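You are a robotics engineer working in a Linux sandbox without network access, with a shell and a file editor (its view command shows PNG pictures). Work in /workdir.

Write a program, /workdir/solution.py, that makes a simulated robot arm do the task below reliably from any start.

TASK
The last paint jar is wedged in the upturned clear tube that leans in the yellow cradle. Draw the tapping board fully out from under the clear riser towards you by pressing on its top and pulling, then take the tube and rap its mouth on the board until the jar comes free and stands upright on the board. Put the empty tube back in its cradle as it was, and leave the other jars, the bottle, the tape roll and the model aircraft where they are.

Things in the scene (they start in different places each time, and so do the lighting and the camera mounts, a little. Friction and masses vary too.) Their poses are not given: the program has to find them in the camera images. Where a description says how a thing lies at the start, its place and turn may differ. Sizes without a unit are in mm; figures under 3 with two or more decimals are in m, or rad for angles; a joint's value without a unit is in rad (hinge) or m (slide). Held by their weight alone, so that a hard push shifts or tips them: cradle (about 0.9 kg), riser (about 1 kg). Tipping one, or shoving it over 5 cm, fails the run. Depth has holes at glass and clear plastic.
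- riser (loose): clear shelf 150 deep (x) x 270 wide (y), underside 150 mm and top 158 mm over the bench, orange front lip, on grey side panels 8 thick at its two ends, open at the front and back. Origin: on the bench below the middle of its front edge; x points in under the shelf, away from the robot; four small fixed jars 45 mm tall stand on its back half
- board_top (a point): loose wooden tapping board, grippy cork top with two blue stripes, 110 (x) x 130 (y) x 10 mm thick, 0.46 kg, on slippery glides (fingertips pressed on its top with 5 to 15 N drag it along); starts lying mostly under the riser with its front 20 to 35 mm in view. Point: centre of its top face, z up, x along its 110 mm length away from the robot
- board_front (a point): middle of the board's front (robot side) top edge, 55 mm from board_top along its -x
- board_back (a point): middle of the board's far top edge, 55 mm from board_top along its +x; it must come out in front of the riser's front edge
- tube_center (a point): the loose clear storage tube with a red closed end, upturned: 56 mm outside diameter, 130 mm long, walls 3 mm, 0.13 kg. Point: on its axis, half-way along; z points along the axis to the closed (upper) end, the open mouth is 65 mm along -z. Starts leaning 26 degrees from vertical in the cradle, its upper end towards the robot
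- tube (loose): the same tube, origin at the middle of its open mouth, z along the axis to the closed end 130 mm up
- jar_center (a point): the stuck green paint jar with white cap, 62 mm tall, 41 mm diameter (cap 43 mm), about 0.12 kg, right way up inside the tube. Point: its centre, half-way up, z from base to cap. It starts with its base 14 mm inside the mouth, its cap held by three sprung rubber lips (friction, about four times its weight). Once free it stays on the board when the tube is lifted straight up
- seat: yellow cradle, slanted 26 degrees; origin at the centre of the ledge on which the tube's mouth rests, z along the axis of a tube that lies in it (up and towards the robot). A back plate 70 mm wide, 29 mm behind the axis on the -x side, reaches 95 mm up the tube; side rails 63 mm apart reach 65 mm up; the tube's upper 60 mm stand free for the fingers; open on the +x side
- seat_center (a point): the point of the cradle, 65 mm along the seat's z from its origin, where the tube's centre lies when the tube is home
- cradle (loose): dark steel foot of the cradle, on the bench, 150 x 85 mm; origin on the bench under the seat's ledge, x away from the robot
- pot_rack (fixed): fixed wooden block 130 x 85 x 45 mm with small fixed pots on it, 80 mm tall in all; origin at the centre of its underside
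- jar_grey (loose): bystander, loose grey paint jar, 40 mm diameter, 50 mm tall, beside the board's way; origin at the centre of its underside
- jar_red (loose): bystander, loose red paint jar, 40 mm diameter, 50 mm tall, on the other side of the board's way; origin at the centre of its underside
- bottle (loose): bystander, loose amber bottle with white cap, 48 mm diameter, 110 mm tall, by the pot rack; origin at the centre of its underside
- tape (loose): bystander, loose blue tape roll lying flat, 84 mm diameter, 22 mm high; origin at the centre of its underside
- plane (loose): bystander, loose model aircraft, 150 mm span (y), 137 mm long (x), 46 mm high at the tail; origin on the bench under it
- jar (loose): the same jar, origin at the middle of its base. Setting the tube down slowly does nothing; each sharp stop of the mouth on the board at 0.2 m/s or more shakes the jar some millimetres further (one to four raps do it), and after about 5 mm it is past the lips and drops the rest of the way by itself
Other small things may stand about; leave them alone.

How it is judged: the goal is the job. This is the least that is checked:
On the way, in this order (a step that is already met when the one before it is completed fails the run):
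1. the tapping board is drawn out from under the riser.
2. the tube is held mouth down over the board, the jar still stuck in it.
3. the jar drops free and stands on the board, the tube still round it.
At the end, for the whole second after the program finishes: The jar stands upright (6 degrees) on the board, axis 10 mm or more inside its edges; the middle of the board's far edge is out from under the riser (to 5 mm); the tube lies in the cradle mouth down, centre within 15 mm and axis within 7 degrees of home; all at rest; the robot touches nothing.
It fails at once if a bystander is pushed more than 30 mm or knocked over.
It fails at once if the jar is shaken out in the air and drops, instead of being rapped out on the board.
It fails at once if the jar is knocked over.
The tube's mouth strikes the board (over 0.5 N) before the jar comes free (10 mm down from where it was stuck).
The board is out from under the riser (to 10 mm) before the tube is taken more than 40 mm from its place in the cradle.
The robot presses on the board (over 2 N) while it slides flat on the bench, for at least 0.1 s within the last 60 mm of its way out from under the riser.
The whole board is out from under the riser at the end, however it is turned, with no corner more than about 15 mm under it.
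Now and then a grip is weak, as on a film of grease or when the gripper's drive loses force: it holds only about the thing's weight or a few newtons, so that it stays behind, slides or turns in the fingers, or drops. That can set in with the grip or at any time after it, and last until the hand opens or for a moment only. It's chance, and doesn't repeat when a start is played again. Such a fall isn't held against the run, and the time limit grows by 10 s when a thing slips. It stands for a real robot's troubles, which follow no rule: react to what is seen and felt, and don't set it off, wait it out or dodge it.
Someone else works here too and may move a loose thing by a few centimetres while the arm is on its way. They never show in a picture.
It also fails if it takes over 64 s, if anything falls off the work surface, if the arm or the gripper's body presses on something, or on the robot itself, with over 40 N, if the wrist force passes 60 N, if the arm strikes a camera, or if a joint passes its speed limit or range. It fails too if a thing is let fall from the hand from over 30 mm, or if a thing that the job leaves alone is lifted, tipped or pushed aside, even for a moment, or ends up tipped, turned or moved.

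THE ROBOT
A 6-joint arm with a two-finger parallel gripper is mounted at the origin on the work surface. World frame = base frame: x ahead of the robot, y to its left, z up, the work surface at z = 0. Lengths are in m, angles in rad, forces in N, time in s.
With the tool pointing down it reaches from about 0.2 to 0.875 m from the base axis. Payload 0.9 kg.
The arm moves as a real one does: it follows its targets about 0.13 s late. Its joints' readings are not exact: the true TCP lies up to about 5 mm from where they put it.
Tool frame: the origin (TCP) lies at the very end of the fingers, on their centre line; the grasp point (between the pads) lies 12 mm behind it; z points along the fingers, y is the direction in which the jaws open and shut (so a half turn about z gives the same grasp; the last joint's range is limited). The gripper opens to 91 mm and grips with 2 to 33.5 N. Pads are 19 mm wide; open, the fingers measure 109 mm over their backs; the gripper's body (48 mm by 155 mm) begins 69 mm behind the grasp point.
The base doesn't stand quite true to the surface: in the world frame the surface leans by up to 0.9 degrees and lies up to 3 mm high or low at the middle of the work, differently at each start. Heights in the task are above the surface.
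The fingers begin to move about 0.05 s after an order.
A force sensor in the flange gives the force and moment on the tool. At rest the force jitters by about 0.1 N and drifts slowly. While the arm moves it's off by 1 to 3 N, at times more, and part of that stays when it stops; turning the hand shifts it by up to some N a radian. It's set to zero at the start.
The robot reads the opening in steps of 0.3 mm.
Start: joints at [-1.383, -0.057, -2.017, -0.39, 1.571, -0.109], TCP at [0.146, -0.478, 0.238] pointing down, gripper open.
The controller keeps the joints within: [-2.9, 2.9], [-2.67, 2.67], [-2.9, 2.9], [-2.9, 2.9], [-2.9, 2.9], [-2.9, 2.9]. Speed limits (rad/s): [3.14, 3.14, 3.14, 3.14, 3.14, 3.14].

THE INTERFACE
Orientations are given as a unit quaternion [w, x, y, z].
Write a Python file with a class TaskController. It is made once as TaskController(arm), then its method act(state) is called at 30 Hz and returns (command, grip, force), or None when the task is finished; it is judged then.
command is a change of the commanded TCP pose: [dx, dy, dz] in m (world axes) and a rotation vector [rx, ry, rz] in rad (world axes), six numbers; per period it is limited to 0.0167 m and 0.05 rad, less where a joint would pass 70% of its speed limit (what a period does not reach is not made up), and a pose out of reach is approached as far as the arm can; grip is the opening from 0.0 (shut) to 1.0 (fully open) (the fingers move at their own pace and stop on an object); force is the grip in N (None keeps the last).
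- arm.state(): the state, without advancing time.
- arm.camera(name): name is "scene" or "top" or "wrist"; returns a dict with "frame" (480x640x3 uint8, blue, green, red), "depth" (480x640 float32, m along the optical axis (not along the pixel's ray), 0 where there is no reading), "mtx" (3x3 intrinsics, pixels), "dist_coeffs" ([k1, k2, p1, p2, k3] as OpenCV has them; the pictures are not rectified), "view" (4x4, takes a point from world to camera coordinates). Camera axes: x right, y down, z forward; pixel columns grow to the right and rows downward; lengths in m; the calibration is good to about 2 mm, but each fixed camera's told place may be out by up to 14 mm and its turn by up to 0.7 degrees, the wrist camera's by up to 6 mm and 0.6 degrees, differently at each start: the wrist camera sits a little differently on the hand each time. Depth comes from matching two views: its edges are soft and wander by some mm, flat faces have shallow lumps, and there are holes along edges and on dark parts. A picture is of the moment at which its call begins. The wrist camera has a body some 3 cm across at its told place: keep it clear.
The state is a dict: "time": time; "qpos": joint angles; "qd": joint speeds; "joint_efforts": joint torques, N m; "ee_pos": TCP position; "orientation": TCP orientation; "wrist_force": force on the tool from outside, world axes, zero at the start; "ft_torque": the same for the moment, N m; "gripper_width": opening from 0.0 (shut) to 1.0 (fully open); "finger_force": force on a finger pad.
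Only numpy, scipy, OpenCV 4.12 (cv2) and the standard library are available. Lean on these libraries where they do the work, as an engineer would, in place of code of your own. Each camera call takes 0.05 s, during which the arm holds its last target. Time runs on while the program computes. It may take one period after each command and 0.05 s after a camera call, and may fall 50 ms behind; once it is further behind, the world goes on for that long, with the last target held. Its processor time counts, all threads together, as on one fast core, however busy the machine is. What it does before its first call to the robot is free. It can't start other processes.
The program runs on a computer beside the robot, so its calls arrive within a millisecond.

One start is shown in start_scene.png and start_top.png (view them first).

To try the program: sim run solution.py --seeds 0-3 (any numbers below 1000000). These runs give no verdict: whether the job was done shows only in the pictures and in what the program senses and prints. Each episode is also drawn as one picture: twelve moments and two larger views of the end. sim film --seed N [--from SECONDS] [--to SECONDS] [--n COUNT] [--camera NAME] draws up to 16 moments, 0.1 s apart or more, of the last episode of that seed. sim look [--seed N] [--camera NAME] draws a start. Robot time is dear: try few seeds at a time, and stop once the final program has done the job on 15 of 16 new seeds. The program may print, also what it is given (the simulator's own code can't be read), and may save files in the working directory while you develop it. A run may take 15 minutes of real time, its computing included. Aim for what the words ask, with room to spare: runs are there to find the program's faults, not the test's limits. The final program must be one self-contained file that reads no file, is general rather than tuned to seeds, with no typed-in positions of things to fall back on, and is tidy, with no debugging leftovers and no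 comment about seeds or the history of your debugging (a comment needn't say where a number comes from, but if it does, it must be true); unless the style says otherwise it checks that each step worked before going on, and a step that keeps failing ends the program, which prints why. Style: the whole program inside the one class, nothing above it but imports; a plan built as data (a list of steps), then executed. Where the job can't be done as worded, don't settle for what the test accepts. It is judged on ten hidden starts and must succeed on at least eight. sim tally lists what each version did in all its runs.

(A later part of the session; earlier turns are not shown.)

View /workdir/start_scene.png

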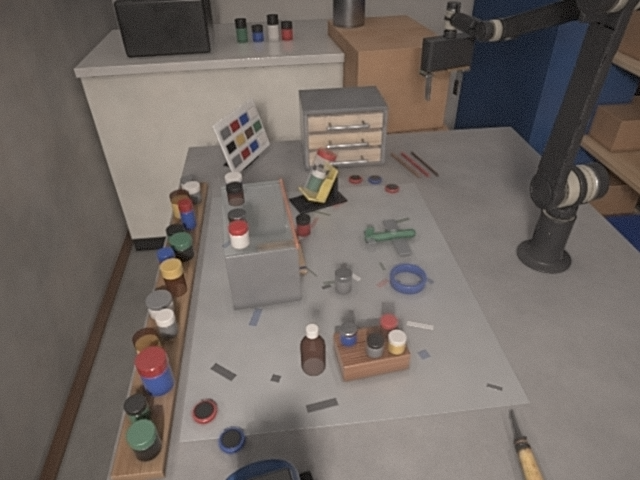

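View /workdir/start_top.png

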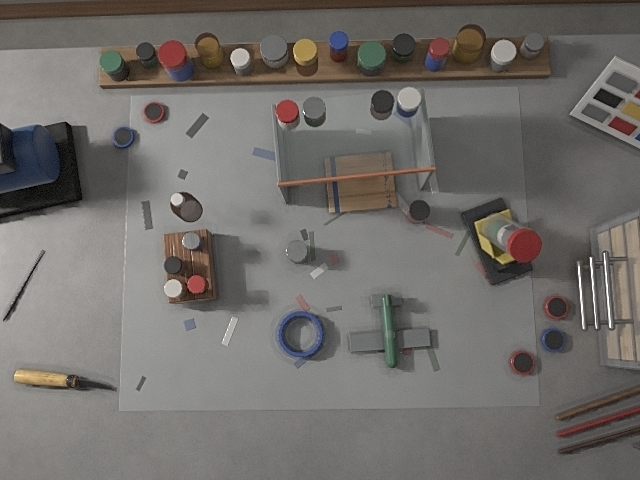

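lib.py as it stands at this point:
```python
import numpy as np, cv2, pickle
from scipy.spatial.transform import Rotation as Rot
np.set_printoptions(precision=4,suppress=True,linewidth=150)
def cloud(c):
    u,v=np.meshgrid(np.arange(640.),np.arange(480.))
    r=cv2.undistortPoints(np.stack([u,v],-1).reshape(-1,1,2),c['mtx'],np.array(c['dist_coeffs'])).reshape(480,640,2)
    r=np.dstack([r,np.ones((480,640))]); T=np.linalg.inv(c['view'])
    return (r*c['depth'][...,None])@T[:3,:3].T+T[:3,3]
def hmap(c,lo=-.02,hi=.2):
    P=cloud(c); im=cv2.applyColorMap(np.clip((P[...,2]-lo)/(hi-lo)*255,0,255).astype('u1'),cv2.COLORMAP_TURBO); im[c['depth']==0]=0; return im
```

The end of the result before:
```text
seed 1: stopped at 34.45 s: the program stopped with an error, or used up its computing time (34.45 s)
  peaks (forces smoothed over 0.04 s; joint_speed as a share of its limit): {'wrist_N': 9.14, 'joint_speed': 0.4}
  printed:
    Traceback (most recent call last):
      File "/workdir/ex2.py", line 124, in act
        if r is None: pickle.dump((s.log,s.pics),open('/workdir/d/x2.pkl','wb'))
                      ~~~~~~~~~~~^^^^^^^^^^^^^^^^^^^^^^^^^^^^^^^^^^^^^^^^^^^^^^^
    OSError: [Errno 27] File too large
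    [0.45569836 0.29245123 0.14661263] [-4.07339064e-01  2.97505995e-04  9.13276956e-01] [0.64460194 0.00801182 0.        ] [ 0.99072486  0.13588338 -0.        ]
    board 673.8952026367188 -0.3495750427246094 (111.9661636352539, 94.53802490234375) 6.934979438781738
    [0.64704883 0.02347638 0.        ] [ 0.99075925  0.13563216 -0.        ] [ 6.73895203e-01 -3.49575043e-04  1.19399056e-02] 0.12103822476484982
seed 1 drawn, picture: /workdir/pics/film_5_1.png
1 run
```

View /workdir/pics/film_5_1.png

```bash
cd /workdir; ls -la d; python3 - <<'E'
import pickle,io
from lib import *
class U(pickle._Unpickler): pass
u=U(open('d/x2.pkl','rb'))
try: u.load()
except Exception as e: print(e)
st=u.metastack+[u.stack]
log=[x for x in u.memo.values() if isinstance(x,list) and len(x)>300][0]
pics=[x for x in u.memo.values() if isinstance(x,dict) and 'depth' in x and 'st' in x]
names=[x for x in u.memo.values() if isinstance(x,str) and x.endswith(('wrist','scene','top'))]
print(len(log),len(pics),names)
pickle.dump((log,dict(zip(names,pics))),open('d/x2b.pkl','wb'))
for l in log:
    if l['tag']: print(l['tag'],round(l['time'],3),l['cp']*1000,(l['ee_pos']*1000).round(1),l['wrist_force'].round(1),round(l['gripper_width']*91,1),round(l['finger_force'],1))
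E
```

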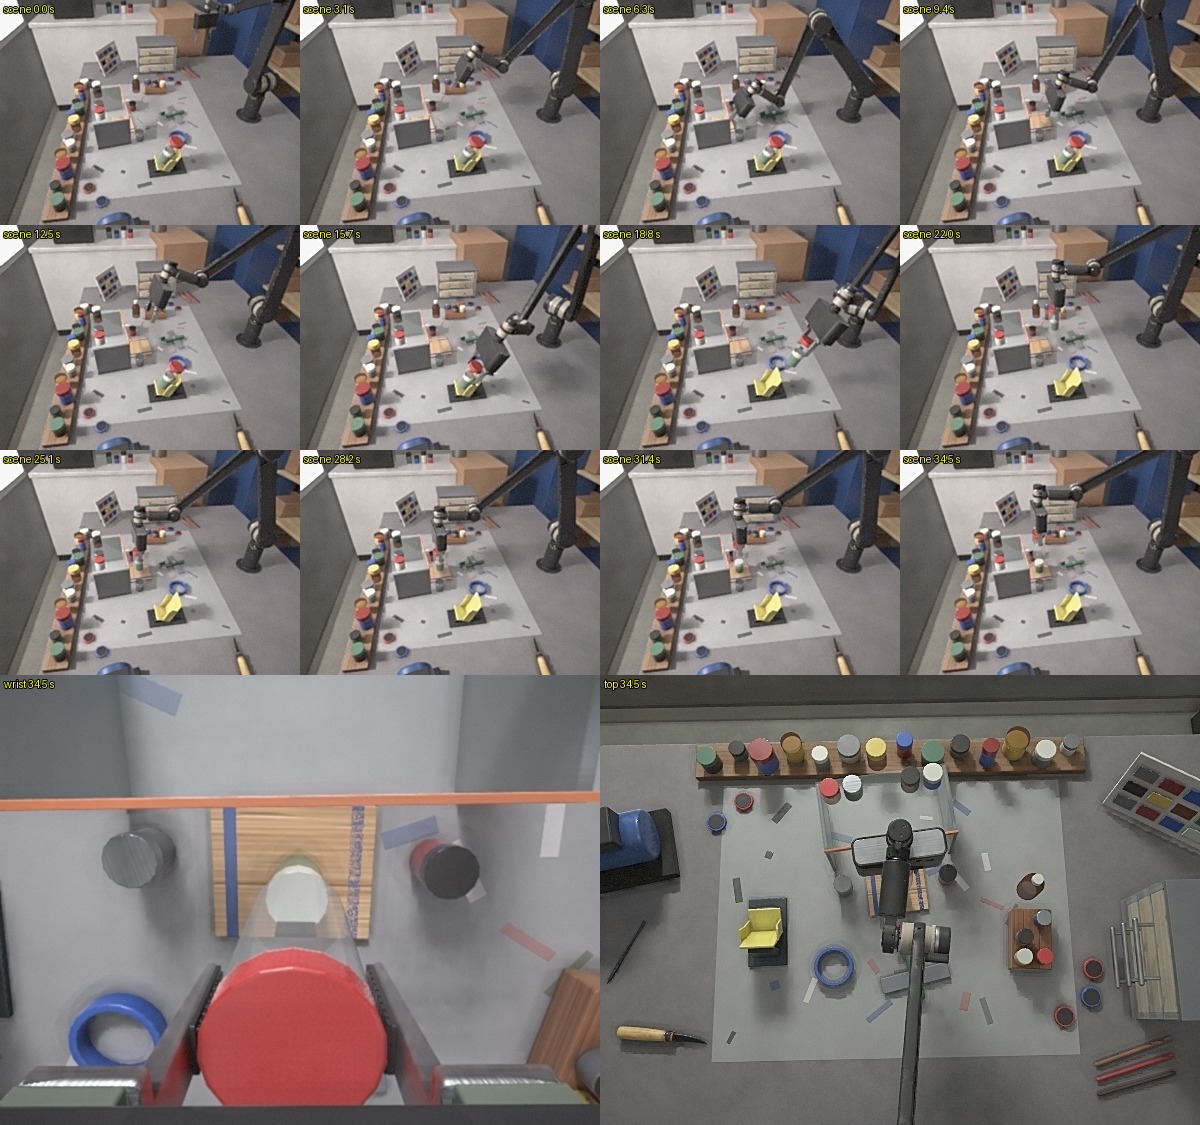

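```text
total 158396
drwxr-xr-x 2 agent agent     4096 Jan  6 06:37 .
drwxr-xr-x 4 agent agent     4096 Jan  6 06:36 ..
-rw-r--r-- 1 agent agent 41081730 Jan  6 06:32 e13576.pkl
-rw-r--r-- 1 agent agent 41083617 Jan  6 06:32 e15190.pkl
-rw-r--r-- 1 agent agent  6453382 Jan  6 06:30 s13576.pkl
-rw-r--r-- 1 agent agent  6453382 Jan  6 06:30 s15190.pkl
-rw-r--r-- 1 agent agent 67108864 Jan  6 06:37 x2.pkl

979 30 ['bwrist', 'b2wrist', 'cwrist', 'g0wrist', 'g1wrist', 'g2wrist', 'g2scene', 'g3wrist', 'g4wrist', 'h0wrist', 'h0scene', 'h0top', 'h1wrist', 'h1scene', 'h2wrist', 'h2scene', 'u0wrist', 'u0scene', 'r0wrist', 'r0scene', 'u1wrist', 'u1scene', 'r1wrist', 'r1scene', 'u2wrist', 'u2scene', 'r2wrist', 'r2scene', 'u3wrist', 'u3scene', 'r3wrist']
press 5.117 [634.1879  -5.1793  31.5399] [635.8  -6.5  34. ] [-1.8  8.4  3.6] 0.3 0.0
press 5.15 [634.1879  -5.1793  31.1399] [635.8  -6.5  33.9] [-2.   8.4  3.8] 0.3 0.0
press 5.183 [634.1879  -5.1793  30.7399] [635.8  -6.4  33.9] [-2.1  8.6  3.9] 0.3 0.0
press 5.217 [634.1879  -5.1793  30.3399] [635.9  -6.4  33.7] [-1.9  8.7  3.7] 0.3 0.0
press 5.25 [634.1879  -5.1793  29.9399] [635.9  -6.4  33.5] [-2.2  8.8  3.1] 0.3 0.0
press 5.283 [634.1879  -5.1793  29.5399] [635.9  -6.3  33.2] [-2.1  8.7  3.1] 0.3 0.0
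press 5.317 [634.1879  -5.1793  29.1399] [635.8  -6.3  32.8] [-2.1  8.7  4. ] 0.3 0.0
press 5.35 [634.1879  -5.1793  28.7399] [635.8  -6.3  32.4] [-2.1  8.3  3.4] 0.3 0.0
press 5.383 [634.1879  -5.1793  28.3399] [635.8  -6.3  31.9] [-2.2  8.5  3.5] 0.3 0.0
press 5.417 [634.1879  -5.1793  27.9399] [635.8  -6.3  31.5] [-1.8  8.3  3.3] 0.3 0.0
press 5.45 [634.1879  -5.1793  27.5399] [635.8  -6.3  31.1] [-2.2  8.1  3.4] 0.3 0.0
press 5.483 [634.1879  -5.1793  27.1399] [635.8  -6.3  30.7] [-2.2  8.7  3.3] 0.3 0.0
press 5.517 [634.1879  -5.1793  26.7399] [635.8  -6.3  30.3] [-2.   8.3  3.8] 0.3 0.0
press 5.55 [634.1879  -5.1793  26.3399] [635.8  -6.3  29.9] [-1.8  8.5  3.4] 0.3 0.0
press 5.583 [634.1879  -5.1793  25.9399] [635.8  -6.3  29.5] [-2.2  8.5  3.5] 0.3 0.0
press 5.617 [634.1879  -5.1793  25.5399] [635.8  -6.3  29.1] [-2.5  8.7  3.3] 0.3 0.0
press 5.65 [634.1879  -5.1793  25.1399] [635.8  -6.3  28.7] [-2.4  8.5  2.8] 0.3 0.0
press 5.683 [634.1879  -5.1793  24.7399] [635.8  -6.3  28.3] [-2.4  8.6  3.1] 0.3 0.0
press 5.717 [634.1879  -5.1793  24.3399] [635.8  -6.3  27.9] [-2.6  8.5  3. ] 0.3 0.0
press 5.75 [634.1879  -5.1793  23.9399] [635.8  -6.3  27.5] [-2.1  8.9  3.3] 0.3 0.0
press 5.783 [634.1879  -5.1793  23.5399] [635.8  -6.3  27.1] [-2.   8.3  3.2] 0.3 0.0
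press 5.817 [634.1879  -5.1793  23.1399] [635.8  -6.3  26.7] [-2.3  8.3  3. ] 0.3 0.0
press 5.85 [634.1879  -5.1793  22.7399] [635.8  -6.3  26.3] [-2.3  8.3  3.2] 0.3 0.0
press 5.883 [634.1879  -5.1793  22.3399] [635.8  -6.3  25.9] [-2.4  8.5  3.1] 0.3 0.0
press 5.917 [634.1879  -5.1793  21.9399] [635.8  -6.3  25.5] [-2.6  8.5  3.1] 0.3 0.0
press 5.95 [634.1879  -5.1793  21.5399] [635.8  -6.3  25.1] [-2.8  8.9  2.9] 0.3 0.0
press 5.983 [634.1879  -5.1793  21.1399] [635.8  -6.3  24.7] [-3.3  8.3  3.2] 0.3 0.0
press 6.017 [634.1879  -5.1793  20.7399] [635.8  -6.3  24.3] [-2.5  8.9  3. ] 0.3 0.0
press 6.05 [634.1879  -5.1793  20.3399] [635.8  -6.3  23.9] [-2.1  8.5  3.5] 0.3 0.0
press 6.083 [634.1879  -5.1793  19.9399] [635.8  -6.3  23.5] [-1.7  8.3  3.6] 0.3 0.0
press 6.117 [634.1879  -5.1793  19.5399] [635.8  -6.3  23.1] [-2.2  8.8  3.1] 0.3 0.0
press 6.15 [634.1879  -5.1793  19.1399] [635.8  -6.3  22.7] [-2.3  8.8  3. ] 0.3 0.0
press 6.183 [634.1879  -5.1793  18.7399] [635.8  -6.3  22.3] [-2.4  8.5  3.1] 0.3 0.0
press 6.217 [634.1879  -5.1793  18.3399] [635.8  -6.3  21.9] [-2.6  8.9  3.4] 0.3 0.0
press 6.25 [634.1879  -5.1793  17.9399] [635.8  -6.3  21.5] [-2.6  9.1  3.5] 0.3 0.0
press 6.283 [634.1879  -5.1793  17.5399] [635.8  -6.3  21.1] [-2.7  8.8  2.6] 0.3 0.0
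press 6.317 [634.1879  -5.1793  17.1399] [635.8  -6.3  20.7] [-2.9  8.8  2.6] 0.3 0.0
press 6.35 [634.1879  -5.1793  16.7399] [635.8  -6.3  20.3] [-2.9  8.5  2.5] 0.3 0.0
press 6.383 [634.1879  -5.1793  16.3399] [635.8  -6.3  19.9] [-2.9  8.7  2.8] 0.3 0.0
press 6.417 [634.1879  -5.1793  15.9399] [635.8  -6.3  19.5] [-2.6  8.8  3.2] 0.3 0.0
press 6.45 [634.1879  -5.1793  15.5399] [635.8  -6.3  19.1] [-2.3  8.7  3. ] 0.3 0.0
press 6.483 [634.1879  -5.1793  15.1399] [635.8  -6.3  18.7] [-1.8  8.6  2.7] 0.3 0.0
press 6.517 [634.1879  -5.1793  14.7399] [635.8  -6.3  18.3] [-2.1  8.3  3.1] 0.3 0.0
press 6.55 [634.1879  -5.1793  14.3399] [635.8  -6.3  17.9] [-1.6  9.1  3.2] 0.3 0.0
press 6.583 [634.1879  -5.1793  13.9399] [635.8  -6.3  17.5] [-1.9  8.8  3.2] 0.3 0.0
press 6.617 [634.1879  -5.1793  13.5399] [635.8  -6.3  17.1] [-1.8  8.8  2.9] 0.3 0.0
press 6.65 [634.1879  -5.1793  13.1399] [635.8  -6.3  16.7] [-1.6  8.9  3.2] 0.3 0.0
press 6.683 [634.1879  -5.1793  12.7399] [635.9  -6.3  16.5] [-2.7  8.7  4.3] 0.3 0.6
press 6.717 [634.1879  -5.1793  12.3399] [636.   -6.3  16.4] [-3.6  8.5  5.5] 0.3 1.2
press 6.75 [634.1879  -5.1793  11.9399] [636.2  -6.3  16.3] [-3.2  8.9  6.3] 0.3 1.5
press 6.783 [634.1879  -5.1793  11.5399] [636.4  -6.4  16.3] [-3.6  8.7  6.8] 0.3 1.8
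press 6.817 [634.1879  -5.1793  11.1399] [636.6  -6.4  16.2] [-3.5  9.   7.2] 0.3 2.2
press 6.85 [634.1879  -5.1793  10.7399] [636.8  -6.4  16.2] [-3.7  9.2  8.2] 0.3 2.6
press 6.883 [634.1879  -5.1793  10.3399] [637.   -6.4  16.1] [-3.8  9.1  9.1] 0.3 3.0
press 6.917 [634.1879  -5.1793   9.9399] [637.2  -6.4  16.1] [-4.3  8.9  9.4] 0.3 3.3
press 6.95 [634.1879  -5.1793   9.5399] [637.5  -6.4  16.1] [-4.1  8.9 10.3] 0.3 3.6
press 6.983 [634.1879  -5.1793   9.5399] [637.7  -6.4  16.1] [-3.9  8.5 10.7] 0.3 3.8
press 7.017 [634.1879  -5.1793   9.5399] [637.9  -6.4  16. ] [-3.7  8.3 11.6] 0.3 4.1
press 7.05 [634.1879  -5.1793   9.5399] [638.1  -6.3  16. ] [-3.6  8.  11.3] 0.3 4.3
press 7.083 [634.1879  -5.1793   9.5399] [638.3  -6.3  16. ] [-4.2  7.9 12.2] 0.3 4.4
press 7.117 [634.1879  -5.1793   9.5399] [638.4  -6.3  16. ] [-4.7  8.2 12. ] 0.3 4.4
press 7.15 [634.1879  -5.1793   9.5399] [638.4  -6.3  16. ] [-4.4  8.1 12.1] 0.3 4.4
press 7.183 [634.1879  -5.1793   9.5399] [638.5  -6.3  16. ] [-4.8  7.8 11.6] 0.3 4.4
press 7.217 [634.1879  -5.1793   9.5399] [638.5  -6.2  16. ] [-4.4  8.3 12. ] 0.3 4.4
press 7.25 [634.1879  -5.1793   9.5399] [638.5  -6.2  16. ] [-4.7  7.9 11.9] 0.3 4.4
press 7.283 [634.1879  -5.1793   9.5399] [638.5  -6.2  16. ] [-4.3  7.9 11.8] 0.3 4.4
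press 7.317 [634.1879  -5.1793   9.5399] [638.5  -6.2  16. ] [-4.5  7.8 12.1] 0.3 4.4
press 7.35 [634.1879  -5.1793   9.5399] [638.5  -6.2  16. ] [-4.7  7.6 11.7] 0.3 4.4
press 7.383 [634.1879  -5.1793   9.5399] [638.5  -6.2  16. ] [-4.5  8.  11.9] 0.3 4.4
press 7.417 [634.1879  -5.1793   9.5399] [638.5  -6.3  16. ] [-4.8  7.8 11.7] 0.3 4.4
press 7.45 [634.1879  -5.1793   9.5399] [638.5  -6.2  16. ] [-4.4  7.8 11.8] 0.3 4.4
pull 7.483 [631.7061  -5.4811   9.5254] [638.5  -6.2  16. ] [-4.6  8.  11.9] 0.3 4.4
pull 7.517 [629.2244  -5.783    9.5119] [638.5  -6.2  16. ] [-4.7  7.9 11.9] 0.3 4.4
pull 7.55 [626.7427  -6.0849   9.4775] [638.5  -6.2  16.1] [-3.3  7.8 10.9] 0.3 4.0
pull 7.583 [624.261   -6.3867   9.4245] [638.2  -6.2  16.1] [ 1.   7.6 10. ] 0.3 3.5
pull 7.617 [621.7793  -6.6886   9.3468] [637.2  -5.9  16.1] [0.2 8.  8.7] 0.3 3.3
pull 7.65 [619.2976  -6.9904   9.2911] [635.6  -5.6  16.1] [0.9 7.4 9.8] 0.3 3.5
pull 7.683 [616.8159  -7.2923   9.2452] [633.7  -5.4  16.1] [ 1.   7.5 10.3] 0.3 3.5
pull 7.717 [614.3342  -7.5941   9.2054] [631.6  -5.4  16. ] [ 1.1  8.6 10.6] 0.3 3.5
pull 7.75 [611.8525  -7.896    9.1737] [629.3  -5.3  16. ] [ 0.8  7.3 11. ] 0.3 3.5
pull 7.783 [609.3708  -8.1979   9.1308] [627.   -5.2  15.9] [ 0.7  7.5 10.5] 0.3 3.5
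pull 7.817 [606.889   -8.4997   9.1018] [624.6  -5.2  15.9] [ 0.1  8.6 11.2] 0.3 3.5
pull 7.85 [604.4073  -8.8016   9.0422] [622.2  -5.1  15.9] [0.3 9.8 9.6] 0.3 3.5
pull 7.883 [601.9256  -9.1034   8.9776] [619.8  -5.3  15.8] [1.3 8.8 9.4] 0.3 3.5
pull 7.917 [599.4439  -9.4053   8.9282] [617.4  -5.6  15.8] [ 0.1  8.1 10.1] 0.3 3.5
pull 7.95 [596.9622  -9.7071   8.888 ] [614.9  -5.9  15.7] [ 2.4  8.6 10.6] 0.3 3.6
pull 7.983 [594.4805 -10.009    8.8525] [612.5  -6.2  15.7] [ 1.4  8.7 10.8] 0.3 3.6
pull 8.017 [591.9988 -10.3109   8.8105] [610.1  -6.5  15.6] [ 1.3  9.5 10.5] 0.3 3.6
pull 8.05 [589.5171 -10.6127   8.7436] [607.6  -6.9  15.6] [0.4 9.8 9.3] 0.3 3.6
pull 8.083 [587.0354 -10.9146   8.6955] [605.2  -7.2  15.6] [ 1.1  9.2 10.2] 0.3 3.6
pull 8.117 [584.5537 -11.2164   8.6474] [602.8  -7.5  15.5] [ 1.5  9.2 10.2] 0.3 3.6
pull 8.15 [582.0719 -11.5183   8.5975] [600.3  -7.8  15.5] [ 2.1  8.8 10.1] 0.3 3.6
pull 8.183 [579.5902 -11.8202   8.5367] [597.9  -8.1  15.4] [1.9 8.8 9.6] 0.3 3.7
pull 8.217 [577.1085 -12.122    8.4498] [595.5  -8.4  15.4] [1.9 9.9 8.3] 0.3 3.7
pull 8.25 [574.6268 -12.4239   8.3903] [593.   -8.7  15.3] [0.6 9.4 9.6] 0.3 3.7
pull 8.283 [572.1451 -12.7257   8.3469] [590.6  -9.1  15.3] [ 1.1  9.1 10.4] 0.3 3.7
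pull 8.317 [569.6634 -13.0276   8.2879] [588.2  -9.4  15.2] [1.5 8.5 9.7] 0.3 3.7
pull 8.35 [567.1817 -13.3294   8.2292] [585.7  -9.7  15.2] [1.2 8.8 9.7] 0.3 3.7
pull 8.383 [564.7    -13.6313   8.1892] [583.3 -10.   15.1] [ 1.9  9.3 10.6] 0.3 3.7
pull 8.417 [562.2183 -13.9332   8.1433] [580.9 -10.3  15.1] [ 2.3  9.3 10.3] 0.3 3.7
pull 8.45 [559.7366 -14.235    8.0735] [578.4 -10.7  15.1] [2.9 9.3 9.1] 0.3 3.8
pull 8.483 [557.2549 -14.5369   8.01  ] [576. -11.  15.] [2.8 9.4 9.4] 0.3 3.8
pull 8.517 [554.7731 -14.8387   7.954 ] [573.6 -11.3  15. ] [1.6 9.3 9.8] 0.3 3.8
pull 8.55 [552.2914 -15.1406   7.9023] [571.1 -11.6  14.9] [ 2.1  9.6 10. ] 0.3 3.8
pull 8.583 [549.8097 -15.4424   7.8331] [568.7 -12.   14.9] [2.5 9.6 9.2] 0.3 3.8
pull 8.617 [547.328  -15.7443   7.758 ] [566.3 -12.3  14.8] [2.4 9.9 8.9] 0.3 3.8
pull 8.65 [544.8463 -16.0462   7.6946] [563.9 -12.6  14.8] [2.3 9.  9.4] 0.3 3.8
pull 8.683 [544.8463 -16.0462   7.6946] [561.4 -12.9  14.7] [2.8 9.  9. ] 0.3 3.8
pull 8.717 [544.8463 -16.0462   7.6946] [559.  -13.3  14.7] [2.3 9.2 9.1] 0.3 3.8
pull 8.75 [544.8463 -16.0462   7.6946] [556.8 -13.6  14.6] [2.7 9.3 9.9] 0.3 3.9
pull 8.783 [544.8463 -16.0462   7.6946] [555.2 -13.8  14.6] [2.7 9.6 9.4] 0.3 3.9
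pull 8.817 [544.8463 -16.0462   7.6946] [554.2 -13.9  14.6] [ 2.3  8.6 10.1] 0.3 3.9
pull 8.85 [544.8463 -16.0462   7.6946] [553.6 -14.   14.6] [ 2.6  9.  10. ] 0.3 3.9
pull 8.883 [544.8463 -16.0462   7.6946] [553.2 -14.   14.6] [ 2.3  8.9 10.1] 0.3 3.9
pull 8.917 [544.8463 -16.0462   7.6946] [553.  -14.   14.6] [2.  9.2 9.8] 0.3 3.9
pull 8.95 [544.8463 -16.0462   7.6946] [552.9 -14.1  14.6] [2.5 9.1 9.7] 0.3 3.9
pull 8.983 [544.8463 -16.0462   7.6946] [552.8 -14.1  14.6] [2.4 9.4 9.7] 0.3 3.9
pull 9.017 [544.8463 -16.0462   7.6946] [552.8 -14.1  14.6] [2.6 9.1 9.6] 0.3 3.9
pull 9.05 [544.8463 -16.0462   7.6946] [552.8 -14.1  14.6] [2.7 9.1 9.6] 0.3 3.9
step 10.183 [544.8463 -16.0462 144.3946] [545.8 -16.5 157.8] [0.9 9.  2. ] 0.3 0.0
step 10.267 [544.8463 -16.0462 131.0946] [546.  -16.8 158.3] [0.9 8.5 1.6] 0.3 0.0
step 10.3 [544.8463 -16.0462 117.7946] [546.8 -17.  158.3] [0.9 8.3 3. ] 1.0 0.0
step 10.333 [544.8463 -16.0462 117.7946] [548.5 -17.2 156.1] [1.1 8.2 4.8] 3.7 0.0
step 10.367 [544.8463 -16.0462 117.7946] [549.5 -17.4 149.5] [1.2 8.3 5.5] 7.4 0.0
step 10.4 [544.8463 -16.0462 117.7946] [548.8 -17.5 140. ] [1.5 8.7 0.6] 11.8 0.0
step 10.433 [544.8463 -16.0462 117.7946] [547.4 -17.7 131.8] [0.1 9.2 1.1] 16.6 0.0
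step 10.467 [544.8463 -16.0462 117.7946] [546.7 -18.1 126.6] [0.5 9.  0.3] 21.3 0.0
step 10.5 [544.8463 -16.0462 117.7946] [546.6 -18.8 123.8] [0.8 8.6 1.1] 26.4 0.0
step 10.533 [544.8463 -16.0462 117.7946] [546.8 -18.8 122.5] [0.2 9.1 1. ] 31.1 0.0
step 10.567 [544.8463 -16.0462 117.7946] [547.  -18.6 121.9] [0.1 9.1 1.2] 36.2 0.0
step 10.6 [544.8463 -16.0462 117.7946] [547.1 -18.6 121.5] [0.9 8.9 1.5] 40.9 0.0
step 10.633 [544.8463 -16.0462 117.7946] [547.2 -18.6 121.3] [0.5 8.9 1.4] 46.0 0.0
step 10.667 [544.8463 -16.0462 117.7946] [547.2 -18.6 121.2] [0.3 9.  1.9] 51.1 0.0
step 10.7 [544.8463 -16.0462 117.7946] [547.2 -18.6 121. ] [0.3 8.8 2. ] 55.8 0.0
step 10.733 [544.8463 -16.0462 117.7946] [547.1 -18.5 120.9] [0.5 8.6 1.8] 60.9 0.0
step 10.767 [544.8463 -16.0462 117.7946] [547.  -18.5 120.7] [0.4 8.5 1.7] 66.0 0.0
step 10.8 [544.8463 -16.0462 117.7946] [547.  -18.5 120.6] [0.3 8.7 1.9] 70.7 0.0
step 10.833 [544.8463 -16.0462 117.7946] [546.9 -18.4 120.4] [0.6 8.8 1.8] 75.8 0.0
step 10.867 [544.8463 -16.0462 117.7946] [546.8 -18.3 120.3] [0.4 8.9 1.9] 80.9 0.0
step 10.9 [544.8463 -16.0462 117.7946] [546.8 -18.2 120.2] [0.9 8.8 2.3] 85.6 0.0
step 10.933 [544.8463 -16.0462 131.0946] [546.7 -18.1 120.1] [0.6 8.6 1.9] 88.3 0.0
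step 10.967 [544.8463 -16.0462 144.3946] [546.7 -18.  120. ] [0.6 8.9 2. ] 89.7 0.0
step 11.0 [544.8463 -16.0462 157.6946] [545.9 -17.8 120.1] [1.1 7.9 0.1] 90.3 0.0
step 11.033 [544.8463 -16.0462 170.9946] [544.3 -17.5 122.4] [-0.5  8.6 -0.7] 90.7 0.0
step 11.067 [544.8463 -16.0462 157.6946] [543.7 -17.3 128.9] [-1.4  8.9 -0.2] 90.7 0.0
step 11.1 [544.8463 -16.0462 144.3946] [544.  -17.3 138.6] [-0.8  8.6  0.1] 91.0 0.0
step 11.133 [544.8463 -16.0462 144.3946] [545.9 -17.3 149.4] [-0.4  8.8  4.8] 91.0 0.0
step 11.167 [544.8463 -16.0462 144.3946] [548.2 -16.9 155.4] [0.9 8.  8.2] 91.0 0.0
step 11.2 [544.8463 -16.0462 144.3946] [548.2 -15.8 154.5] [-0.2  9.4  3.4] 91.0 0.0
step 11.233 [544.8463 -16.0462 144.3946] [547.3 -15.4 151.4] [-0.   9.5  1.9] 91.0 0.0
step 11.267 [544.8463 -16.0462 144.3946] [546.5 -16.1 148.9] [0.4 9.1 1. ] 91.0 0.0
step 11.3 [544.8463 -16.0462 144.3946] [546.1 -16.6 147.3] [0.  8.8 1.3] 91.0 0.0
step 11.333 [544.8463 -16.0462 144.3946] [546.  -17.1 146.5] [0.3 9.5 2. ] 91.0 0.0
step 11.367 [544.8463 -16.0462 144.3946] [546.1 -17.5 146.1] [0.9 8.1 2. ] 91.0 0.0
step 11.4 [544.8463 -16.0462 144.3946] [546.2 -17.3 146. ] [0.9 9.  2. ] 91.0 0.0
step 11.433 [544.8463 -16.0462 144.3946] [546.2 -17.1 146. ] [0.2 8.8 1.9] 91.0 0.0
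step 11.467 [544.8463 -16.0462 144.3946] [546.3 -17.  146. ] [1.1 8.7 2. ] 91.0 0.0
step 11.5 [544.8463 -16.0462 144.3946] [546.3 -16.8 146. ] [0.7 8.7 2. ] 91.0 0.0
step 11.533 [544.8463 -16.0462 144.3946] [546.4 -16.8 146. ] [0.9 8.4 2.1] 91.0 0.0
step 11.567 [544.8463 -16.0462 144.3946] [546.4 -16.7 146. ] [0.7 8.6 1.7] 91.0 0.0
step 11.6 [544.8463 -16.0462 144.3946] [546.4 -16.7 146. ] [0.7 8.9 2.1] 91.0 0.0
step 11.633 [544.8463 -16.0462 144.3946] [546.4 -16.6 146. ] [0.7 8.8 2.2] 91.0 0.0
step 11.667 [544.8463 -16.0462 144.3946] [546.4 -16.6 146.1] [0.7 8.4 1.7] 91.0 0.0
step 11.7 [544.8463 -16.0462 144.3946] [546.4 -16.6 146.1] [0.6 8.5 2. ] 91.0 0.0
grasp 16.033 [483.6169 278.9866 114.4062] [482.9 279.1 113.7] [-2.1  8.3  2.3] 91.0 0.0
grasp 16.117 [483.6169 278.9866 114.4062] [482.9 279.1 113.7] [-1.6  8.4  2.4] 91.0 0.0
grasp 16.15 [483.6169 278.9866 114.4062] [482.9 279.1 113.7] [-1.3  8.4  2.5] 90.3 0.0
grasp 16.183 [483.6169 278.9866 114.4062] [482.9 279.1 113.7] [-1.5  8.5  2.5] 87.6 0.0
grasp 16.217 [483.6169 278.9866 114.4062] [482.9 279.1 113.7] [-1.5  8.   2.6] 83.9 0.0
< truncated lines 180-216 >
...0187 277.8413 181.814 ] [461.9 278.5 160.7] [-0.   8.3 -1.3] 56.5 15.0
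grasp 17.533 [452.3255 277.7758 185.6702] [459.8 278.8 165.2] [ 0.3  9.3 -0.6] 56.5 15.0
grasp 17.567 [450.7399 277.7144 189.2812] [457.8 279.  169.5] [-0.9  9.  -0.6] 56.5 15.0
grasp 17.6 [449.2772 277.6578 192.6124] [456.  278.8 173.8] [-0.6  8.6  0.2] 56.5 15.0
grasp 17.633 [447.9515 277.6065 195.6316] [454.2 278.7 178. ] [-1.1  8.3 -0.5] 56.5 15.0
grasp 17.667 [446.7755 277.561  198.3097] [452.5 278.7 181.9] [-0.8  8.3 -0.3] 56.5 15.0
grasp 17.7 [445.7607 277.5218 200.621 ] [450.9 278.6 185.6] [-0.2  9.9 -1. ] 56.5 15.0
grasp 17.733 [444.9166 277.4891 202.5432] [449.3 278.6 189. ] [-0.   9.3  0.1] 56.5 15.0
grasp 17.767 [444.2516 277.4634 204.0578] [447.9 278.5 192.1] [-1.4  8.7  0.2] 56.5 15.0
grasp 17.8 [443.7719 277.4448 205.1502] [446.5 278.3 194.8] [-1.   8.7  0.4] 56.5 15.0
grasp 17.833 [443.4823 277.4336 205.8098] [445.4 278.2 197.1] [-0.5  9.3  0.3] 56.5 15.0
grasp 17.867 [443.3854 277.4298 206.0304] [444.4 278.  199.1] [0.4 8.6 0.4] 56.5 15.0
grasp 17.9 [443.3854 277.4298 206.0304] [443.6 277.9 200.7] [-0.2  8.8 -0.1] 56.5 15.0
grasp 17.933 [443.3854 277.4298 206.0304] [442.9 277.7 201.9] [-0.9  9.3  0. ] 56.5 15.0
grasp 17.967 [443.3854 277.4298 206.0304] [442.5 277.6 202.8] [-0.6  8.7 -0.3] 56.5 15.0
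grasp 18.0 [443.3854 277.4298 206.0304] [442.3 277.5 203.3] [-1.   8.6 -0. ] 56.5 15.0
grasp 18.033 [443.3854 277.4298 206.0304] [442.1 277.4 203.5] [-0.9  8.6 -0.3] 56.5 15.0
grasp 18.067 [443.3854 277.4298 206.0304] [442.  277.3 203.7] [-0.8  8.8 -0.3] 56.5 15.0
grasp 18.1 [443.3854 277.4298 206.0304] [442.  277.3 203.8] [-0.5  8.5 -0.5] 56.5 15.0
grasp 18.133 [443.3854 277.4298 206.0304] [442.  277.3 203.8] [-0.9  8.6 -0.4] 56.5 15.0
grasp 18.167 [443.3854 277.4298 206.0304] [442.  277.3 204. ] [-0.8  8.3 -0.3] 56.5 15.0
touch 23.117 [584.5537 -11.2164 116.4399] [583.9 -10.6 116.4] [ 2.   9.7 -1.8] 56.5 15.0
touch 23.25 [584.5537 -11.2164 115.9399] [583.9 -10.9 116.3] [ 2.   9.4 -1.8] 56.5 15.0
touch 23.283 [584.5537 -11.2164 115.4399] [584.  -11.  116.3] [ 1.7 10.  -1.6] 56.5 15.0
touch 23.317 [584.5537 -11.2164 114.9399] [584.  -11.1 116.2] [ 1.9  9.3 -1.8] 56.5 15.0
touch 23.35 [584.5537 -11.2164 114.4399] [584.2 -11.2 116. ] [ 1.7  9.3 -1.7] 56.5 15.0
touch 23.383 [584.5537 -11.2164 113.9399] [584.3 -11.2 115.7] [ 2.1  9.4 -1.6] 56.5 15.0
touch 23.417 [584.5537 -11.2164 113.4399] [584.5 -11.3 115.4] [ 2.2  9.4 -1.9] 56.5 15.0
touch 23.45 [584.5537 -11.2164 112.9399] [584.7 -11.3 115.1] [ 2.1  9.8 -1.9] 56.5 15.0
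touch 23.483 [584.5537 -11.2164 112.4399] [584.8 -11.3 114.8] [ 1.9  9.3 -1.8] 56.5 15.0
touch 23.517 [584.5537 -11.2164 111.9399] [585.  -11.4 114.5] [ 2.5  9.3 -2.1] 56.5 15.0
touch 23.55 [584.5537 -11.2164 111.4399] [585.  -11.4 114. ] [ 2.2  9.6 -1.7] 56.5 15.0
touch 23.583 [584.5537 -11.2164 110.9399] [585.  -11.4 113.4] [ 1.6  9.7 -1.9] 56.5 15.0
touch 23.617 [584.5537 -11.2164 110.4399] [584.8 -11.4 112.8] [ 2.2  9.1 -1.9] 56.5 15.0
touch 23.65 [584.5537 -11.2164 109.9399] [584.7 -11.4 112.1] [ 1.6  9.2 -2. ] 56.5 15.0
touch 23.683 [584.5537 -11.2164 109.4399] [584.6 -11.4 111.5] [ 2.3  9.4 -2.5] 56.5 15.0
touch 23.717 [584.5537 -11.2164 108.9399] [584.4 -11.4 110.9] [ 2.   8.7 -2.3] 56.5 15.0
touch 23.75 [584.5537 -11.2164 108.4399] [584.3 -11.3 110.3] [ 2.1  9.  -2.2] 56.5 15.0
touch 23.783 [584.5537 -11.2164 107.9399] [584.3 -11.3 109.7] [ 2.6  9.  -2.1] 56.5 15.0
touch 23.817 [584.5537 -11.2164 107.4399] [584.2 -11.3 109.1] [ 2.4  8.4 -1.8] 56.5 15.0
touch 23.85 [584.5537 -11.2164 106.9399] [584.1 -11.3 108.6] [ 2.7  8.3 -1.8] 56.5 15.0
touch 23.883 [584.5537 -11.2164 106.4399] [584.1 -11.3 108.1] [ 2.4  9.1 -2.3] 56.5 15.0
touch 23.917 [584.5537 -11.2164 105.9399] [584.1 -11.3 107.5] [ 2.1  8.6 -2.3] 56.5 15.0
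touch 23.95 [584.5537 -11.2164 105.4399] [584.  -11.3 107. ] [ 2.5  9.8 -2.3] 56.5 15.0
touch 23.983 [584.5537 -11.2164 104.9399] [584.  -11.3 106.5] [ 2.4  9.9 -2.1] 56.5 15.0
touch 24.017 [584.5537 -11.2164 104.4399] [584.  -11.2 106. ] [ 2.1  9.6 -2.5] 56.5 15.0
touch 24.05 [584.5537 -11.2164 103.9399] [584.  -11.2 105.4] [ 1.8  9.  -2.5] 56.5 15.0
touch 24.083 [584.5537 -11.2164 103.4399] [584.  -11.2 104.9] [ 2.   8.7 -2.7] 56.5 15.0
touch 24.117 [584.5537 -11.2164 102.9399] [583.9 -11.2 104.4] [ 2.2  8.8 -2.5] 56.5 15.0
touch 24.15 [584.5537 -11.2164 102.4399] [583.9 -11.2 103.9] [ 1.7  9.1 -1.9] 56.5 15.0
touch 24.183 [584.5537 -11.2164 101.9399] [583.9 -11.2 103.4] [ 1.7  9.1 -1.4] 56.5 15.0
touch 24.217 [584.5537 -11.2164 101.4399] [583.9 -11.2 102.9] [ 1.8  9.5 -1.9] 56.5 15.0
touch 24.25 [584.5537 -11.2164 100.9399] [583.9 -11.2 102.4] [ 2.1  9.1 -1.4] 56.5 15.0
touch 24.283 [584.5537 -11.2164 100.4399] [583.9 -11.2 101.9] [ 2.1  9.  -1.7] 56.5 15.0
touch 24.317 [584.5537 -11.2164  99.9399] [583.9 -11.2 101.4] [ 2.   8.4 -2. ] 56.5 15.0
touch 24.35 [584.5537 -11.2164  99.4399] [583.9 -11.2 100.9] [ 1.9  8.4 -1.5] 56.5 15.0
touch 24.383 [584.5537 -11.2164  98.9399] [583.9 -11.2 100.4] [ 1.8  9.4 -2.5] 56.5 15.0
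touch 24.417 [584.5537 -11.2164  98.4399] [583.9 -11.2  99.9] [ 1.9  9.3 -2.2] 56.5 15.0
touch 24.45 [584.5537 -11.2164  97.9399] [583.9 -11.2  99.4] [ 1.8  9.1 -1.8] 56.5 15.0
touch 24.483 [584.5537 -11.2164  97.4399] [583.9 -11.2  98.9] [ 2.5  9.4 -2.4] 56.5 15.0
touch 24.517 [584.5537 -11.2164  96.9399] [583.9 -11.2  98.4] [ 2.5  9.5 -2.7] 56.5 15.0
touch 24.55 [584.5537 -11.2164  96.4399] [583.9 -11.2  97.9] [0.2 9.2 1.7] 56.5 15.0
touch 24.583 [584.5537 -11.2164  95.9399] [584.3 -11.2  98. ] [1.1 9.5 1.5] 56.5 15.0
touch 24.617 [584.5537 -11.2164  95.9399] [584.6 -11.1  98.1] [0.3 9.3 2.8] 56.5 15.0
touch 24.65 [584.5537 -11.2164  95.9399] [584.9 -11.1  98.1] [ 0.1 10.   3.8] 56.5 15.0
touch 24.683 [584.5537 -11.2164  95.9399] [585.2 -11.2  98. ] [0.3 9.5 4.5] 56.5 15.0
touch 24.717 [584.5537 -11.2164  95.9399] [585.3 -11.2  97.9] [0.3 9.8 4.7] 56.5 15.0
touch 24.75 [584.5537 -11.2164  95.9399] [585.5 -11.2  97.9] [0.2 9.7 5.3] 56.5 15.0
touch 24.783 [584.5537 -11.2164  95.9399] [585.5 -11.2  97.9] [-0.3  9.8  6.1] 56.5 15.0
touch 24.817 [584.5537 -11.2164  95.9399] [585.6 -11.2  97.9] [-0.5  9.4  6.5] 56.5 15.0
touch 24.85 [584.5537 -11.2164  95.9399] [585.6 -11.2  97.9] [-0.1  9.1  6.6] 56.5 15.0
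touch 24.883 [584.5537 -11.2164  95.9399] [585.6 -11.2  97.9] [-0.4  9.1  6.6] 56.5 15.0
touch 24.917 [584.5537 -11.2164  95.9399] [585.6 -11.2  97.9] [-0.5  9.4  6.5] 56.5 15.0
touch 24.95 [584.5537 -11.2164  95.9399] [585.6 -11.2  97.9] [-0.5  9.3  6.5] 56.5 15.0
touch 24.983 [584.5537 -11.2164  95.9399] [585.6 -11.2  97.9] [-0.5  9.4  6.3] 56.5 15.0
rap0 26.017 [584.5537 -11.2164 119.6399] [583.6 -11.2 131.6] [ 2.1  9.3 -3. ] 56.5 15.0
rap0 26.15 [584.5537 -11.2164 106.3399] [583.7 -11.2 131.8] [ 2.   9.1 -3.1] 56.5 15.0
rap0 26.183 [584.5537 -11.2164  93.0399] [584.4 -11.2 131.7] [ 0.8  9.  -1.3] 56.5 15.0
rap0 26.217 [584.5537 -11.2164  79.7399] [586.5 -11.2 129.6] [3.2 9.1 1.3] 56.5 15.0
rap0 26.25 [584.5537 -11.2164  93.0399] [588.  -11.  123.7] [4.3 8.  1. ] 56.5 15.0
rap0 26.283 [584.5537 -11.2164  97.9399] [588.4 -10.6 114.2] [ 3.9  8.6 -0.5] 56.5 15.0
rap0 26.317 [584.5537 -11.2164  97.9399] [586.5  -9.9 103.5] [ 5.1 10.2 -6.8] 56.5 15.0
rap0 26.35 [584.5537 -11.2164  97.9399] [584.2  -8.9  97.5] [ 0.5 13.7  5.3] 56.5 14.9
rap0 26.383 [584.5537 -11.2164  97.9399] [584.9  -9.2  97.8] [ 3.1  9.6 -2.3] 56.5 15.0
rap0 26.417 [584.5537 -11.2164  97.9399] [585.   -9.4  97.9] [ 2.   8.6 -1.9] 56.5 15.0
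rap0 26.45 [584.5537 -11.2164  97.9399] [584.9  -9.8  97.8] [ 1.6  8.7 -2.7] 56.5 15.0
rap0 26.483 [584.5537 -11.2164  97.9399] [584.9 -10.3  97.9] [ 2.2  9.1 -2.4] 56.5 15.0
rap0 26.517 [584.5537 -11.2164  97.9399] [584.8 -11.   97.9] [ 2.5  9.  -2.7] 56.5 15.0
rap0 26.55 [584.5537 -11.2164  97.9399] [584.8 -11.5  97.9] [ 2.   8.2 -2.5] 56.5 15.0
rap0 26.583 [584.5537 -11.2164  97.9399] [584.8 -11.7  97.9] [ 2.4  9.  -2.5] 56.5 15.0
rap0 26.617 [584.5537 -11.2164  97.9399] [584.8 -11.9  97.8] [ 2.4  9.1 -2.5] 56.5 15.0
rap0 26.65 [584.5537 -11.2164  97.9399] [584.7 -12.   97.8] [ 2.2  8.6 -1.6] 56.5 15.0
rap0 26.683 [584.5537 -11.2164  97.9399] [584.7 -11.9  97.8] [ 2.4  9.  -1.4] 56.5 15.0
rap0 26.717 [584.5537 -11.2164  97.9399] [584.7 -11.9  97.8] [ 2.4  8.9 -1.8] 56.5 15.0
rap0 26.75 [584.5537 -11.2164  97.9399] [584.7 -12.   97.8] [ 2.2  8.4 -1.5] 56.5 15.0
rap0 26.783 [584.5537 -11.2164  97.9399] [584.7 -12.   97.8] [ 2.4  8.8 -1.2] 56.5 15.0
rap0 26.817 [584.5537 -11.2164  97.9399] [584.7 -12.   97.8] [ 2.5  8.2 -1. ] 56.5 15.0
rap0 26.85 [584.5537 -11.2164  97.9399] [584.7 -12.   97.8] [ 2.5  8.4 -0.6] 56.5 15.0
rap0 26.883 [584.5537 -11.2164  97.9399] [584.7 -11.9  97.8] [ 2.6  8.2 -0.8] 56.5 15.0
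rap1 27.883 [584.5537 -11.2164 119.6399] [583.6 -11.1 131.7] [ 2.7  9.4 -2.3] 56.5 15.0
rap1 28.017 [584.5537 -11.2164 106.3399] [583.7 -11.1 131.9] [ 2.3  9.3 -2.2] 56.5 15.0
rap1 28.05 [584.5537 -11.2164  93.0399] [584.4 -11.2 131.7] [ 1.1  9.2 -0.8] 56.5 15.0
rap1 28.083 [584.5537 -11.2164  79.7399] [586.5 -11.2 129.6] [3.4 9.1 1.8] 56.5 15.0
rap1 28.117 [584.5537 -11.2164  93.0399] [588.  -11.  123.7] [3.5 9.5 2.1] 56.5 15.0
rap1 28.15 [584.5537 -11.2164  97.9399] [588.4 -10.7 114.2] [ 3.9 10.4  0.1] 56.5 15.0
rap1 28.183 [584.5537 -11.2164  97.9399] [586.5 -10.  103.5] [ 2.7  9.7 -5.9] 56.5 15.0
rap1 28.217 [584.5537 -11.2164  97.9399] [583.8  -9.9  97.2] [-5.6  8.4 10.3] 56.5 15.0
rap1 28.25 [584.5537 -11.2164  97.9399] [584.6 -10.4  97.6] [ 3.5  8.6 -1.9] 56.5 15.0
rap1 28.283 [584.5537 -11.2164  97.9399] [584.8 -10.8  97.7] [ 3.2  8.6 -1.4] 56.5 15.0
rap1 28.317 [584.5537 -11.2164  97.9399] [584.7 -11.   97.6] [ 2.6  8.8 -2.7] 56.5 15.0
rap1 28.35 [584.5537 -11.2164  97.9399] [584.8 -11.3  97.7] [ 3.   8.5 -1.6] 56.5 15.0
rap1 28.383 [584.5537 -11.2164  97.9399] [584.8 -11.4  97.8] [ 2.7  7.7 -1. ] 56.5 15.0
rap1 28.417 [584.5537 -11.2164  97.9399] [584.7 -11.2  97.7] [ 1.5  8.7 -1.4] 56.5 15.0
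rap1 28.45 [584.5537 -11.2164  97.9399] [584.7 -11.1  97.7] [ 1.5  8.8 -1. ] 56.5 15.0
rap1 28.483 [584.5537 -11.2164  97.9399] [584.7 -11.1  97.8] [ 1.9  8.5 -0.2] 56.5 15.0
rap1 28.517 [584.5537 -11.2164  97.9399] [584.7 -11.2  97.7] [ 2.   8.3 -0.7] 56.5 15.0
rap1 28.55 [584.5537 -11.2164  97.9399] [584.7 -11.2  97.7] [ 1.7  8.4 -0.9] 56.5 15.0
rap1 28.583 [584.5537 -11.2164  97.9399] [584.6 -11.3  97.7] [ 2.1  8.5 -1.2] 56.5 15.0
rap1 28.617 [584.5537 -11.2164  97.9399] [584.6 -11.4  97.7] [ 1.9  8.6 -1. ] 56.5 15.0
rap1 28.65 [584.5537 -11.2164  97.9399] [584.6 -11.3  97.7] [ 1.5  8.6 -0.9] 56.5 15.0
rap1 28.683 [584.5537 -11.2164  97.9399] [584.6 -11.2  97.6] [ 1.7  9.2 -1.3] 56.5 15.0
rap1 28.717 [584.5537 -11.2164  97.9399] [584.5 -11.2  97.6] [ 1.8  8.7 -1. ] 56.5 15.0
rap1 28.75 [584.5537 -11.2164  97.9399] [584.4 -11.3  97.5] [ 1.9  8.7 -1.1] 56.5 15.0
rap2 29.75 [584.5537 -11.2164 119.6399] [583.8 -11.1 131.9] [ 2.6  9.  -1.2] 56.5 15.0
rap2 29.883 [584.5537 -11.2164 106.3399] [583.8 -11.1 132. ] [ 2.3  9.3 -1.4] 56.5 15.0
rap2 29.917 [584.5537 -11.2164  93.0399] [584.5 -11.1 131.8] [0.3 8.  1.1] 56.5 15.0
rap2 29.95 [584.5537 -11.2164  79.7399] [586.4 -11.2 129.5] [2.6 8.9 2.3] 56.5 15.0
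rap2 29.983 [584.5537 -11.2164  93.0399] [587.6 -11.  123.2] [3.  9.1 1.8] 56.5 15.0
rap2 30.017 [584.5537 -11.2164  97.9399] [587.9 -10.8 113.6] [3.3 9.1 0.7] 56.5 15.0
rap2 30.05 [584.5537 -11.2164  97.9399] [586.  -10.2 103. ] [ 2.6  9.4 -3.8] 56.5 15.0
rap2 30.083 [584.5537 -11.2164  97.9399] [583.7  -9.4  96.9] [-9.9 10.2 14.9] 56.5 15.0
rap2 30.117 [584.5537 -11.2164  97.9399] [584.6  -9.6  97.4] [ 3.3  9.1 -0.2] 56.5 15.0
rap2 30.15 [584.5537 -11.2164  97.9399] [584.7 -10.1  97.5] [ 2.6  9.3 -0.5] 56.5 15.0
rap2 30.183 [584.5537 -11.2164  97.9399] [584.5 -10.3  97.4] [ 1.9  9.7 -2.1] 56.5 15.0
rap2 30.217 [584.5537 -11.2164  97.9399] [584.6 -10.3  97.5] [ 2.4  9.8 -1. ] 56.5 15.0
rap2 30.25 [584.5537 -11.2164  97.9399] [584.5 -10.3  97.4] [ 2.   9.9 -1.6] 56.5 15.0
rap2 30.283 [584.5537 -11.2164  97.9399] [584.6 -10.4  97.5] [ 2.4  9.2 -1.2] 56.5 15.0
rap2 30.317 [584.5537 -11.2164  97.9399] [584.5 -10.4  97.4] [ 2.   9.7 -1.5] 56.5 15.0
rap2 30.35 [584.5537 -11.2164  97.9399] [584.5 -10.4  97.4] [ 2.4  9.5 -1.3] 56.5 15.0
rap2 30.383 [584.5537 -11.2164  97.9399] [584.5 -10.5  97.4] [ 2.3  9.7 -1.1] 56.5 15.0
rap2 30.417 [584.5537 -11.2164  97.9399] [584.4 -10.6  97.4] [ 2.5  9.9 -1.6] 56.5 15.0
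rap2 30.45 [584.5537 -11.2164  97.9399] [584.4 -10.7  97.4] [ 2.7 10.  -1.6] 56.5 15.0
rap2 30.483 [584.5537 -11.2164  97.9399] [584.4 -10.8  97.3] [ 2.6 10.1 -1.5] 56.5 15.0
rap2 30.517 [584.5537 -11.2164  97.9399] [584.4 -10.9  97.3] [ 2.6  9.8 -1.5] 56.5 15.0
rap2 30.55 [584.5537 -11.2164  97.9399] [584.4 -10.9  97.3] [ 2.5 10.1 -1.2] 56.5 15.0
rap2 30.583 [584.5537 -11.2164  97.9399] [584.4 -11.   97.3] [ 2.7 10.  -1. ] 56.5 15.0
rap2 30.617 [584.5537 -11.2164  97.9399] [584.4 -11.1  97.3] [ 2.6  9.7 -1.1] 56.5 15.0
rap3 31.617 [584.5537 -11.2164 119.6399] [583.6 -11.7 131.8] [ 1.9  9.  -1.4] 56.5 15.0
rap3 31.75 [584.5537 -11.2164 106.3399] [583.7 -11.5 131.9] [ 1.9  8.7 -1.4] 56.5 15.0
rap3 31.783 [584.5537 -11.2164  93.0399] [584.5 -11.4 131.8] [0.8 8.8 0.7] 56.5 15.0
rap3 31.817 [584.5537 -11.2164  79.7399] [586.5 -11.4 129.6] [1.5 8.8 3.5] 56.5 15.0
rap3 31.85 [584.5537 -11.2164  93.0399] [587.8 -10.8 123.4] [1.  9.3 3.5] 56.5 15.0
rap3 31.883 [584.5537 -11.2164  97.9399] [587.9 -10.3 113.6] [3.2 9.  1. ] 56.5 15.0
rap3 31.917 [584.5537 -11.2164  97.9399] [586.   -9.8 102.9] [ 3.8  9.1 -5.3] 56.5 15.0
rap3 31.95 [584.5537 -11.2164  97.9399] [583.5  -9.7  96.7] [-6.9 10.2  7.5] 56.5 15.0
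rap3 31.983 [584.5537 -11.2164  97.9399] [584.3 -10.3  97. ] [ 3.6  9.4 -1. ] 56.5 15.0
rap3 32.017 [584.5537 -11.2164  97.9399] [584.5 -11.1  97.2] [ 3.   9.2 -0.5] 56.5 15.0
rap3 32.05 [584.5537 -11.2164  97.9399] [584.3 -11.8  97.1] [ 2.   9.  -1.7] 56.5 15.0
rap3 32.083 [584.5537 -11.2164  97.9399] [584.5 -11.9  97.3] [ 2.3  9.  -1.1] 56.5 15.0
rap3 32.117 [584.5537 -11.2164  97.9399] [584.4 -12.2  97.2] [ 2.3  8.9 -2. ] 56.5 15.0
rap3 32.15 [584.5537 -11.2164  97.9399] [584.4 -12.1  97.2] [ 2.   8.9 -1.1] 56.5 15.0
rap3 32.183 [584.5537 -11.2164  97.9399] [584.3 -12.   97.2] [ 2.   9.1 -1.2] 56.5 15.0
rap3 32.217 [584.5537 -11.2164  97.9399] [584.3 -11.9  97.2] [ 1.6  8.8 -1.1] 56.5 15.0
rap3 32.25 [584.5537 -11.2164  97.9399] [584.3 -11.8  97.2] [ 1.8  8.7 -1.1] 56.5 15.0
rap3 32.283 [584.5537 -11.2164  97.9399] [584.3 -11.8  97.1] [ 2.   8.8 -1.2] 56.5 15.0
rap3 32.317 [584.5537 -11.2164  97.9399] [584.2 -11.7  97.2] [ 1.6  8.6 -0.9] 56.5 15.0
rap3 32.35 [584.5537 -11.2164  97.9399] [584.2 -11.6  97.2] [ 1.8  9.  -0.9] 56.5 15.0
rap3 32.383 [584.5537 -11.2164  97.9399] [584.2 -11.5  97.2] [ 1.9  9.  -1.2] 56.5 15.0
rap3 32.417 [584.5537 -11.2164  97.9399] [584.2 -11.5  97.3] [ 1.7  9.2 -0.9] 56.5 15.0
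rap3 32.45 [584.5537 -11.2164  97.9399] [584.2 -11.4  97.3] [ 1.8  9.1 -1.1] 56.5 15.0
rap3 32.483 [584.5537 -11.2164  97.9399] [584.2 -11.4  97.3] [ 1.7  9.1 -1. ] 56.5 15.0
```

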